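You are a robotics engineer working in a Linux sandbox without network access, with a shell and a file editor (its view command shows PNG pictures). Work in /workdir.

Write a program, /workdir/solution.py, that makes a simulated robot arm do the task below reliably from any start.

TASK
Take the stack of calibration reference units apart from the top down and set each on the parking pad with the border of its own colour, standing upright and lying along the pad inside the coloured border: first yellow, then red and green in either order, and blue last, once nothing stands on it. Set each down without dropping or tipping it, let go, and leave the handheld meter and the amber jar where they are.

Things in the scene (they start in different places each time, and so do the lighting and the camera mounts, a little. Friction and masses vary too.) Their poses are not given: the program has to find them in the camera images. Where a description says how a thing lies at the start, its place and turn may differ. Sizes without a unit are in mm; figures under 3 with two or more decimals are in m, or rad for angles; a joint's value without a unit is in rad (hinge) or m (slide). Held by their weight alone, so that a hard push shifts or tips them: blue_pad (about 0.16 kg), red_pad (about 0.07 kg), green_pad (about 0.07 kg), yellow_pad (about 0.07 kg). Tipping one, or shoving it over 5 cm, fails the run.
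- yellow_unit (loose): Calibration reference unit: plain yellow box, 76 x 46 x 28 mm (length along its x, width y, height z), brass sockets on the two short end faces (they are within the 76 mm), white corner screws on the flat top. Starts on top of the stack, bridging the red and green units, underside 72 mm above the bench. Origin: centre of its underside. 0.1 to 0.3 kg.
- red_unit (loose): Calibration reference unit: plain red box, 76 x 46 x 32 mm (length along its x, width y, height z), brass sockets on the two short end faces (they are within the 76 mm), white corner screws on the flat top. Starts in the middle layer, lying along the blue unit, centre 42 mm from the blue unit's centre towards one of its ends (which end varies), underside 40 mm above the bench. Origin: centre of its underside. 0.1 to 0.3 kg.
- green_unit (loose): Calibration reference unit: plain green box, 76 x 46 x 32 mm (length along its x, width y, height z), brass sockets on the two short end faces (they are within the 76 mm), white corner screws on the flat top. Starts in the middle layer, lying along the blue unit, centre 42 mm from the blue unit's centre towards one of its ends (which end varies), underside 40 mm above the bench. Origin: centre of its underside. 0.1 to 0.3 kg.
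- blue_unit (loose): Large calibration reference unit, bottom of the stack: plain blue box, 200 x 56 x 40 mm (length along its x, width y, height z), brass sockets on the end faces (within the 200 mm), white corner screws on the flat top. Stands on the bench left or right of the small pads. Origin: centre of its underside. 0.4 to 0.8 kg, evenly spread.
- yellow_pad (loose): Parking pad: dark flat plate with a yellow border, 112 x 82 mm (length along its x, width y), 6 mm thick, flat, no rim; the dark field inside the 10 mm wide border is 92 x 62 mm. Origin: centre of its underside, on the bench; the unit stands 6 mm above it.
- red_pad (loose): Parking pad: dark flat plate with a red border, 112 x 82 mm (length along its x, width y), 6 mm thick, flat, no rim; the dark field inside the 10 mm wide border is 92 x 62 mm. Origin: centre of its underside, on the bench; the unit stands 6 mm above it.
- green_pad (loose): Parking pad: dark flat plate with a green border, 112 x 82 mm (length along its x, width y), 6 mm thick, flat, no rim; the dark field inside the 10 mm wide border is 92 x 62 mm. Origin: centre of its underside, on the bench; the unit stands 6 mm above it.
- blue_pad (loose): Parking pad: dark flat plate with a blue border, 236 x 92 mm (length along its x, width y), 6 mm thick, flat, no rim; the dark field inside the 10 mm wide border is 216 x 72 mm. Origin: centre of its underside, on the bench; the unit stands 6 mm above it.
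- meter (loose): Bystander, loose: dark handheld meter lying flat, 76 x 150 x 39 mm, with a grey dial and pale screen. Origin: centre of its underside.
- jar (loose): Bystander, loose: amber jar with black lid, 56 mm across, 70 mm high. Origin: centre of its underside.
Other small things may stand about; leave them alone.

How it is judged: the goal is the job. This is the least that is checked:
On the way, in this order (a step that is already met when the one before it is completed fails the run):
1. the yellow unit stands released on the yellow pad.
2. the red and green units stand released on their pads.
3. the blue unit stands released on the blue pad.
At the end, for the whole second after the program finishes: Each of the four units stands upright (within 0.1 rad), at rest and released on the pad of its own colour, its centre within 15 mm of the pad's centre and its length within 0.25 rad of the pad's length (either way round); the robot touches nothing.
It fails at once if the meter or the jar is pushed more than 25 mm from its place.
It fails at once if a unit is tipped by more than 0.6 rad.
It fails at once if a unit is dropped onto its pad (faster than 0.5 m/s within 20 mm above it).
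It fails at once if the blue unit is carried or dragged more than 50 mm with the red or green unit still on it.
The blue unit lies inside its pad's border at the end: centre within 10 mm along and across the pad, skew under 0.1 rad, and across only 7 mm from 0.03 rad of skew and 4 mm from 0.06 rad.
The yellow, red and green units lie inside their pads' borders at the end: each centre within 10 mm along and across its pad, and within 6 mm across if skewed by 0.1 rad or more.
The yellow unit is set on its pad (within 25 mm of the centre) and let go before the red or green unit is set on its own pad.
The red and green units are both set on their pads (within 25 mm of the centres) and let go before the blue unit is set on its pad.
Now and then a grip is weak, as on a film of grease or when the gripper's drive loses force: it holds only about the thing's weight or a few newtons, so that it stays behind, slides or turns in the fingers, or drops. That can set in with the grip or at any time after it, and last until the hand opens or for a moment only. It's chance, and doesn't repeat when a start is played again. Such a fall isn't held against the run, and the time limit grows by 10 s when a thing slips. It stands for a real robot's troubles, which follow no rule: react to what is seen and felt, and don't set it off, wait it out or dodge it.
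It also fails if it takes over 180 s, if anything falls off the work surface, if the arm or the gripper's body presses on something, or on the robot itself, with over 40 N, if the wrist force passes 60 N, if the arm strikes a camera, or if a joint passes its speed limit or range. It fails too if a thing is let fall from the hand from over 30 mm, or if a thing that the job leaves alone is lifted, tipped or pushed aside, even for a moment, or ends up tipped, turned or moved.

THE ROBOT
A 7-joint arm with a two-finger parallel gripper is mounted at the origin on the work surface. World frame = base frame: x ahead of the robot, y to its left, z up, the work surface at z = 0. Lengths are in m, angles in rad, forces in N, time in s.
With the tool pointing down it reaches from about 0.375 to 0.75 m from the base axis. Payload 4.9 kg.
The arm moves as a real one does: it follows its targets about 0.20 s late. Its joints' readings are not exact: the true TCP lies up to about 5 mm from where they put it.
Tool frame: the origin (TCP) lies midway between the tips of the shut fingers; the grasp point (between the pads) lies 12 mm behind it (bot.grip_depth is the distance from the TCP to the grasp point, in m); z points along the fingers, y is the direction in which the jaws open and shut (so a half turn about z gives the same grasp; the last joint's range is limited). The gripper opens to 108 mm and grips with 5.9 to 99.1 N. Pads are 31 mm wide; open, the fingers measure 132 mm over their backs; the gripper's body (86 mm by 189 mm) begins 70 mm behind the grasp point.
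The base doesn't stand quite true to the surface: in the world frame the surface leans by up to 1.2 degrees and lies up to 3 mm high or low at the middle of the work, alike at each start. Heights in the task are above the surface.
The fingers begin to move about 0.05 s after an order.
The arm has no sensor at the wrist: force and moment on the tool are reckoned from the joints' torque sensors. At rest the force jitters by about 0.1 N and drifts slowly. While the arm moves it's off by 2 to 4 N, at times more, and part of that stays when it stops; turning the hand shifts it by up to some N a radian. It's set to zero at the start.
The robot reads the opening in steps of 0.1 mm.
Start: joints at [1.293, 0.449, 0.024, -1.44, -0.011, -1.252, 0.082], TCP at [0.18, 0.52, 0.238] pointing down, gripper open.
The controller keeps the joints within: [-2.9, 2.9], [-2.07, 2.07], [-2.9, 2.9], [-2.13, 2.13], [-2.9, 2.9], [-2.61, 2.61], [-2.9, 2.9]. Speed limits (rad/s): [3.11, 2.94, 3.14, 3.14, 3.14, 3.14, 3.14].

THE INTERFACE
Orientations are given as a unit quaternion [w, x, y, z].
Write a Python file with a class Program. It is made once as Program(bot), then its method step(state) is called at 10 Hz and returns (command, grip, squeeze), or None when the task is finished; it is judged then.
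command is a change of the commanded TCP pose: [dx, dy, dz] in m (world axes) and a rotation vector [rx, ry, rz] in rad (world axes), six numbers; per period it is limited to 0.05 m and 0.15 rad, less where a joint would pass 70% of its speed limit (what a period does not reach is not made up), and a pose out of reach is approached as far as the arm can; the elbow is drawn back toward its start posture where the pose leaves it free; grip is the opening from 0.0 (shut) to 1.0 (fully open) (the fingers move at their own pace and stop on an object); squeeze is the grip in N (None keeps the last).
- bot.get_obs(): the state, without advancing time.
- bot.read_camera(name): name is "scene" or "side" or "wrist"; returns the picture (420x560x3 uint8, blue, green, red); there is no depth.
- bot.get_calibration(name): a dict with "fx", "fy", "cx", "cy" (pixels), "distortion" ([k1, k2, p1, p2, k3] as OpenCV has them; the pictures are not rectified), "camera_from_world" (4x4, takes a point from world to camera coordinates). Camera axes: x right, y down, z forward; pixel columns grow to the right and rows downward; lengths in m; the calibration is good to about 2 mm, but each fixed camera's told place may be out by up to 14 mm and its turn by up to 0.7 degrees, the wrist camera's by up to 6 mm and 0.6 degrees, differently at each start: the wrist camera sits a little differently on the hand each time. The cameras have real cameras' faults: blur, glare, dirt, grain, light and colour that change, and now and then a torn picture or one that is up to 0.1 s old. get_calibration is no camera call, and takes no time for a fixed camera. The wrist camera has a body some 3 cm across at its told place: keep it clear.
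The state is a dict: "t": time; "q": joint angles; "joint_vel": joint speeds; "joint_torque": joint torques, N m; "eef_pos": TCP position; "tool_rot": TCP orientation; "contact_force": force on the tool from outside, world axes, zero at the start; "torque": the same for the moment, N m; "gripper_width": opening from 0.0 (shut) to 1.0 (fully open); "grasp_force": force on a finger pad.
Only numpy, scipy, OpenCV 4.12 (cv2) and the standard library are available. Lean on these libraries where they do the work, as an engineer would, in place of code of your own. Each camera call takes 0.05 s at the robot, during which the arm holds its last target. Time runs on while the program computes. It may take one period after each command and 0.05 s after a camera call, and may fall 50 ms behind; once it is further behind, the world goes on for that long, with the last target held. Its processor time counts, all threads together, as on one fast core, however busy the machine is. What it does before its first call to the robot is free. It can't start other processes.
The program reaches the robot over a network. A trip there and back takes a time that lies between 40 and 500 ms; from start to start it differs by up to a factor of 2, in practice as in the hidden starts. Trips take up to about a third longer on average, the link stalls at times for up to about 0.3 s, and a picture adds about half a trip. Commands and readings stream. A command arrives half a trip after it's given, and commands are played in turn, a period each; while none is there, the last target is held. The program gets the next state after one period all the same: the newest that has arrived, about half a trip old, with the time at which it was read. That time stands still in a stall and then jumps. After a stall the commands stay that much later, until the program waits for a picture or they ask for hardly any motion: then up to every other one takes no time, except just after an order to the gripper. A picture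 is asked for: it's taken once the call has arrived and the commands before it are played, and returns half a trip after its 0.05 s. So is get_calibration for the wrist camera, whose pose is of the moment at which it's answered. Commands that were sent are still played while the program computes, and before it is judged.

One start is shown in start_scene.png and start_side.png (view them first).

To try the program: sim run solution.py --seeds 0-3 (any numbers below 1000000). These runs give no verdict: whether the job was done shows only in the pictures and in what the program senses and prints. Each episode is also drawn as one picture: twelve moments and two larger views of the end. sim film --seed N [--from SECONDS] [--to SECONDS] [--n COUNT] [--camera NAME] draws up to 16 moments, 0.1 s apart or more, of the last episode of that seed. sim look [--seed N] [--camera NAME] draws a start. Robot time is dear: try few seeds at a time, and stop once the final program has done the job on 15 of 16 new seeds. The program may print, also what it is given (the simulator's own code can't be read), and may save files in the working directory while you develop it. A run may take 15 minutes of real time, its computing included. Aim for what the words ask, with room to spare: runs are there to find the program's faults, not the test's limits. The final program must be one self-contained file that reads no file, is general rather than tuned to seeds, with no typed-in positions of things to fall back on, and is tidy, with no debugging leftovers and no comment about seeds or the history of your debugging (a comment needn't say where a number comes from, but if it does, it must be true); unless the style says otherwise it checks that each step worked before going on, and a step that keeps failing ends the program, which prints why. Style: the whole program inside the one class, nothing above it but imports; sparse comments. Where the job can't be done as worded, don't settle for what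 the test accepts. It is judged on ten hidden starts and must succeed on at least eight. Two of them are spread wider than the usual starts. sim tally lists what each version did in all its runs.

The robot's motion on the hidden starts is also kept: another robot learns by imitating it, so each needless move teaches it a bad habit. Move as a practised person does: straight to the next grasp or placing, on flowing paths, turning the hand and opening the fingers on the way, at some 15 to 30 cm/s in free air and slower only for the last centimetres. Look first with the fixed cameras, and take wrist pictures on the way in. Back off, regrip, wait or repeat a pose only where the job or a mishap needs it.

View /workdir/start_scene.png

View /workdir/start_side.png

```bash
cd /workdir; ls -la; sim --help; sim run --help; sim look --help; sim film --help; nproc; python3 -c "import cv2,scipy,numpy;print(cv2.__version__,scipy.__version__,numpy.__version__)"
```

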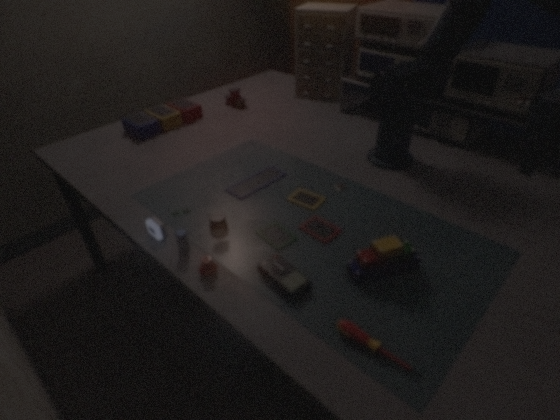

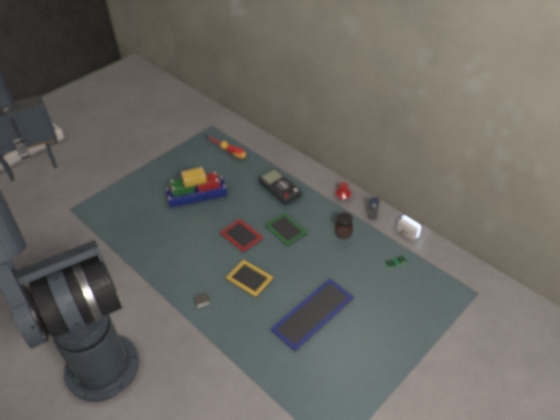

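```text
total 596
drwxr-xr-x  3 agent agent   4096 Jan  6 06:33 .
drwxr-xr-x 23 root  root    4096 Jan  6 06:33 ..
drwxr-xr-x  2 agent agent   4096 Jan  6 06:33 pics
-rw-r--r--  1 agent agent 339585 Jan  1  1970 start_scene.png
-rw-r--r--  1 agent agent 254916 Jan  1  1970 start_side.png
usage: sim [-h] {run,look,film,tally} ...

positional arguments:
  {run,look,film,tally}

options:
  -h, --help            show this help message and exit
usage: sim run [-h] [--seeds SEEDS] [--film] program

positional arguments:
  program

options:
  -h, --help     show this help message and exit
  --seeds SEEDS
  --film
usage: sim look [-h] [--seed SEED] [--camera CAMERA]

options:
  -h, --help       show this help message and exit
  --seed SEED
  --camera CAMERA
usage: sim film [-h] [--seed SEED] [--from START] [--to STOP] [--n N]
                [--camera CAMERA]

options:
  -h, --help       show this help message and exit
  --seed SEED
  --from START
  --to STOP
  --n N
  --camera CAMERA
4
4.12.0 1.16.1 2.3.5
```

```bash
cd /workdir; for s in 1 2 3 4 5 6; do sim look --seed $s; done; sim look --seed 1 --camera wrist; ls -la pics
```

```text
picture: /workdir/pics/look_1.png
picture: /workdir/pics/look_2.png
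picture: /workdir/pics/look_3.png
picture: /workdir/pics/look_4.png
picture: /workdir/pics/look_5.png
picture: /workdir/pics/look_6.png
picture: /workdir/pics/look_7.png
total 2092
drwxr-xr-x 2 agent agent   4096 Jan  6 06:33 .
drwxr-xr-x 3 agent agent   4096 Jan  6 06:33 ..
-rw-r--r-- 1 agent agent 309127 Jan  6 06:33 look_1.png
-rw-r--r-- 1 agent agent 303612 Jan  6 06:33 look_2.png
-rw-r--r-- 1 agent agent 304424 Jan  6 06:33 look_3.png
-rw-r--r-- 1 agent agent 317722 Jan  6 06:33 look_4.png
-rw-r--r-- 1 agent agent 331549 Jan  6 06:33 look_5.png
-rw-r--r-- 1 agent agent 306652 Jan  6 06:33 look_6.png
-rw-r--r-- 1 agent agent 249649 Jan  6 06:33 look_7.png
```

```bash
cd /workdir; cat > probe.py <<'E'
import numpy as np, cv2, pickle, time, os
class Program:
    def __init__(s,bot):
        s.bot=bot
        print([a for a in dir(bot) if not a.startswith('_')], bot.grip_depth)
        d={}
        print(bot.get_obs())
        for n in ['scene','side','wrist']:
            d[n]=([bot.read_camera(n) for _ in range(3)],bot.get_calibration(n))
            print(n,d[n][1],bot.get_obs()['t'])
        d['obs']=bot.get_obs()
        os.makedirs('data',exist_ok=True)
        k=len(os.listdir('data'))
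        pickle.dump(d,open('data/p%d_%d.pkl'%(k,int(time.time()*1000)%100000),'wb'))
    def step(s,st):
        return None
E
sim run probe.py --seeds 0-0; python3 -c "
import cv2,numpy as np
I=[cv2.imread('pics/look_%d.png'%i) for i in range(1,8)];print([i.shape for i in I])
cv2.imwrite('m.png',np.vstack([np.hstack(I[:3]),np.hstack(I[3:6])]))"
```

View /workdir/m.png

View /workdir/pics/look_7.png

```text
seed 0: ran (5.18 s)
  peaks (forces smoothed over 0.04 s; joint_speed as a share of its limit): {'wrist_N': 0.04, 'joint_speed': 0.0}
  printed:
    ['PlanningError', 'get_calibration', 'get_obs', 'grip_depth', 'read_camera'] 0.0115
    {'t': 0.0, 'q': array([ 1.29317615,  0.44992848,  0.02437579, -1.44023782, -0.01105443,
           -1.25236787,  0.08163108]), 'joint_vel': array([-3.50009180e-03, -1.42012163e-03, -2.72815568e-03,  2.97024476e-05,
            1.35863702e-03,  5.25672777e-03,  5.14526854e-04]), 'joint_torque': array([ 3.52264536e-01, -4.04061962e+01, -1.94584681e+00,  1.63958792e+01,
           -8.25758559e-01, -3.95875241e-02,  1.81617931e-02]), 'eef_pos': array([0.1801296 , 0.51957293, 0.2380934 ]), 'tool_rot': array([ 2.19959728e-04,  8.14759099e-01,  5.79799487e-01, -3.42037523e-04]), 'contact_force': array([0., 0., 0.]), 'torque': array([-0.00295233, -0.00190967, -0.00444077]), 'grasp_force': 0.0, 'gripper_width': 1.0005394345238094}
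    scene {'fx': 376.075, 'fy': 375.90000000000003, 'cx': 280.375, 'cy': 209.85, 'distortion': array([-0.028 ,  0.0185,  0.    ,  0.    ,  0.    ]), 'camera_from_world': array([[-0.70415543,  0.70995934,  0.0110848 ,  0.44318125],
           [ 0.44457427,  0.45300503, -0.77274844, -0.20973408],
           [-0.55364144, -0.53920699, -0.63461561,  1.5204281 ],
           [ 0.        ,  0.        ,  0.        ,  1.        ]])} 1.0917
    side {'fx': 537.7166666666667, 'fy': 537.7166666666667, 'cx': 285.21666666666664, 'cy': 222.56666666666666, 'distortion': array([-0.0057,  0.    ,  0.    ,  0.    ,  0.    ]), 'camera_from_world': array([[ 0.71192032, -0.70225599,  0.00244408, -0.46669994],
           [-0.50728467, -0.5166663 , -0.68972328,  0.34235235],
           [ 0.48562508,  0.48978817, -0.72406894,  1.35635936],
           [ 0.        ,  0.        ,  0.        ,  1.        ]])} 2.3083
    wrist {'fx': 378.34999999999997, 'fy': 378.175, 'cx': 280.375, 'cy': 209.85, 'distortion': array([-0.028 ,  0.0185,  0.    ,  0.    ,  0.    ]), 'camera_from_world': array([[ 0.94505782, -0.32690163, -0.00101681, -0.00735656],
           [-0.31732859, -0.918121  ,  0.23739502,  0.50231478],
           [-0.07853838, -0.22402935, -0.97141267,  0.56265528],
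           [ 0.        ,  0.        ,  0.        ,  1.        ]])} 3.7667
1 run
[(420, 560, 3), (420, 560, 3), (420, 560, 3), (420, 560, 3), (420, 560, 3), (420, 560, 3), (420, 560, 3)]
```

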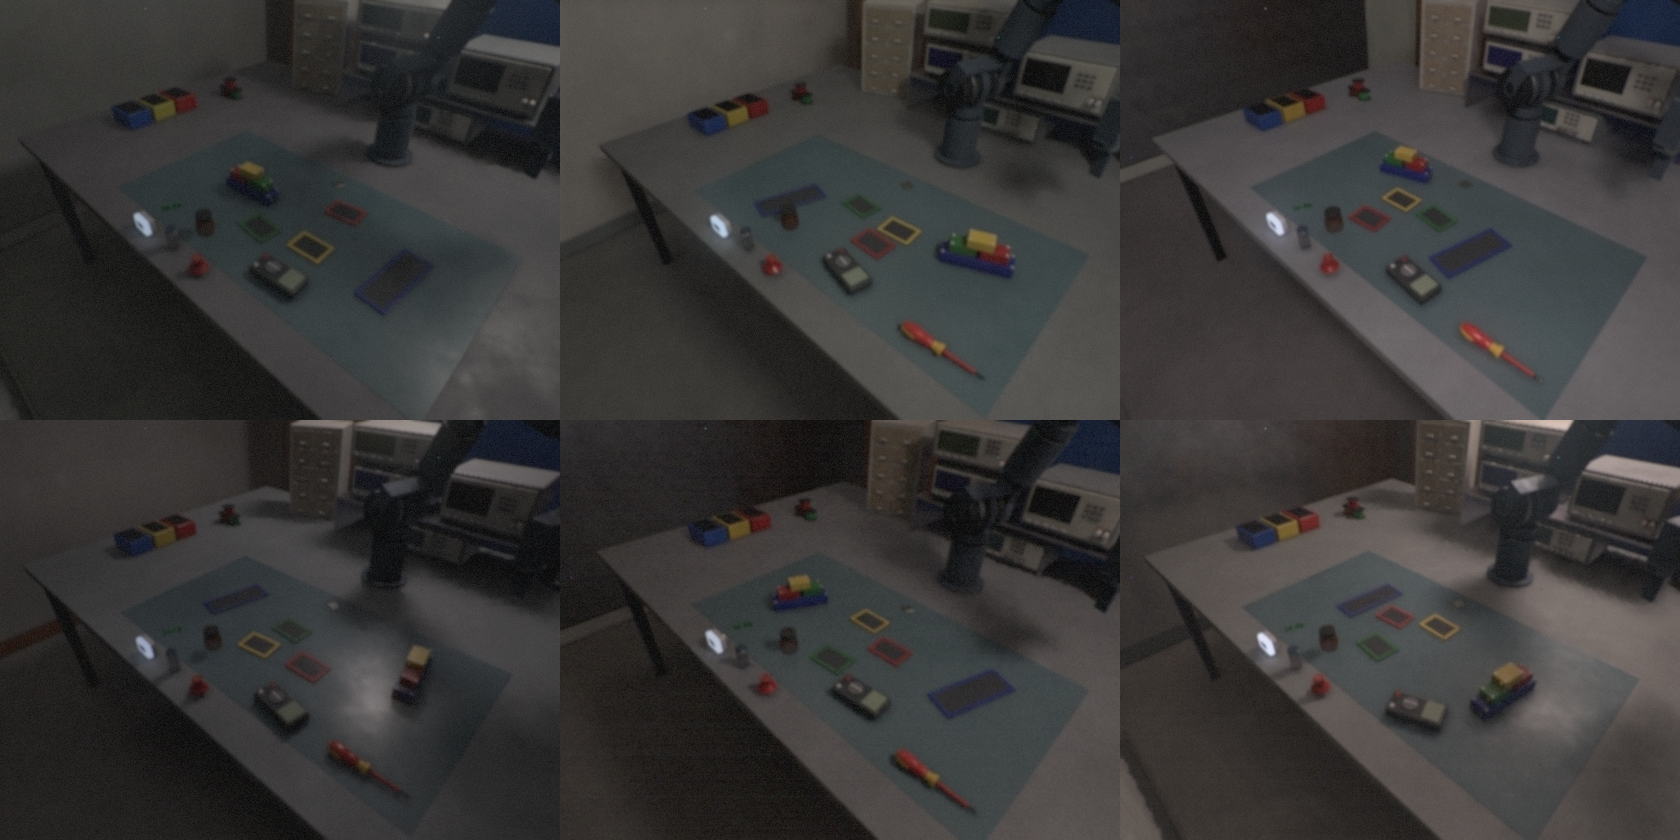

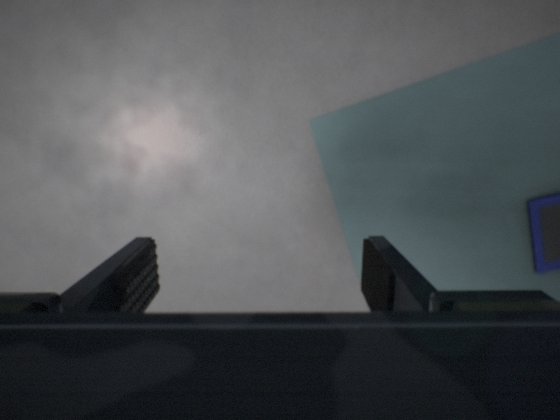

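```bash
cd /workdir; sed -i 's/for _ in range(3)/for _ in range(2)/; /print(/d' probe.py; rm data/*; for s in 0 1 2 3 4 5 6 7 8 9 10 11; do sim run probe.py --seeds $s-$s | head -1; mv data/p*.pkl s$s.pkl; done; mv s*.pkl data/; ls pics; python3 -c "
import cv2,numpy as np,pickle
D=[pickle.load(open('data/s%d.pkl'%i,'rb')) for i in range(12)]
I=[d['side'][0][0] for d in D]
cv2.imwrite('m.png',np.vstack([np.hstack(I[i:i+3]) for i in (0,3,6,9)]))
from scipy.spatial.transform import Rotation as R
np.set_printoptions(precision=4,suppress=True,linewidth=150)
for d in D:
  o=d['obs'];T=np.eye(4);T[:3,:3]=R.from_quat(o['tool_rot'],scalar_first=True).as_matrix();T[:3,3]=o['eef_pos']
  H=np.linalg.inv(d['wrist'][1]['camera_from_world']@T)
  print(H[:3,3],R.from_matrix(H[:3,:3]).as_euler('ZYX'),np.linalg.inv(d['side'][1]['camera_from_world'])[:3,3],np.linalg.inv(d['scene'][1]['camera_from_world'])[:3,3],d['wrist'][1]['fx'],o['eef_pos'],o['t'])
"
```

View /workdir/m.png

```text
seed 0: ran (3.97 s)
seed 1: ran (4.62 s)
seed 2: ran (3.69 s)
seed 3: ran (4.53 s)
seed 4: ran (3.98 s)
seed 5: ran (4.27 s)
seed 6: ran (3.34 s)
seed 7: ran (3.51 s)
seed 8: ran (4.2 s)
seed 9: ran (4.18 s)
seed 10: ran (4.16 s)
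seed 11: ran (3.76 s)
look_1.png
look_2.png
look_3.png
look_4.png
look_5.png
look_6.png
look_7.png
[ 0.0714  0.0074 -0.1893] [ 1.57  -0.001 -0.239] [-0.1528 -0.8152  1.2194] [1.2471 0.6002 0.7979] 378.34999999999997 [0.1801 0.5196 0.2381] 2.55
[ 0.0715  0.0073 -0.1893] [ 1.57   -0.001  -0.2389] [-0.1535 -0.8014  1.2359] [1.2542 0.5791 0.7534] 378.34999999999997 [0.1801 0.5196 0.2381] 3.1583
[ 0.0715  0.0073 -0.1893] [ 1.57   -0.001  -0.2389] [-0.1544 -0.7935  1.2595] [1.2634 0.6143 0.775 ] 378.34999999999997 [0.1802 0.5196 0.2381] 2.2917
[ 0.0715  0.0074 -0.1893] [ 1.57  -0.001 -0.239] [-0.1734 -0.7837  1.2238] [1.2658 0.5993 0.7778] 378.34999999999997 [0.1801 0.5196 0.2381] 3.0833
[ 0.0715  0.0073 -0.1893] [ 1.57   -0.001  -0.2389] [-0.1387 -0.8325  1.2504] [1.2616 0.6218 0.7848] 378.34999999999997 [0.1802 0.5196 0.2381] 2.5583
[ 0.0715  0.0074 -0.1893] [ 1.57   -0.001  -0.2389] [-0.1756 -0.8048  1.2441] [1.2575 0.5924 0.782 ] 378.34999999999997 [0.1801 0.5196 0.2381] 2.8333
[ 0.0715  0.0074 -0.1893] [ 1.57   -0.001  -0.2389] [-0.156  -0.8057  1.2392] [1.251  0.5994 0.7898] 378.34999999999997 [0.1801 0.5196 0.2381] 1.9583
[ 0.0714  0.0074 -0.1893] [ 1.5701 -0.001  -0.239 ] [-0.1727 -0.8145  1.2438] [1.2377 0.5916 0.7549] 378.34999999999997 [0.1801 0.5196 0.2381] 2.1083
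[ 0.0715  0.0074 -0.1893] [ 1.57   -0.001  -0.2389] [-0.1419 -0.8175  1.2645] [1.2841 0.6037 0.7542] 378.34999999999997 [0.1801 0.5196 0.2381] 2.775
[ 0.0715  0.0073 -0.1893] [ 1.57  -0.001 -0.239] [-0.1413 -0.7962  1.2396] [1.25   0.6117 0.7669] 378.34999999999997 [0.1802 0.5196 0.2381] 2.7583
[ 0.0715  0.0073 -0.1893] [ 1.57  -0.001 -0.239] [-0.139  -0.7882  1.2625] [1.2507 0.6125 0.7802] 378.34999999999997 [0.1802 0.5196 0.2381] 2.7333
[ 0.0714  0.0073 -0.1893] [ 1.57   -0.001  -0.2389] [-0.1437 -0.8183  1.2707] [1.2406 0.6189 0.7769] 378.34999999999997 [0.1801 0.5196 0.2381] 2.35
```

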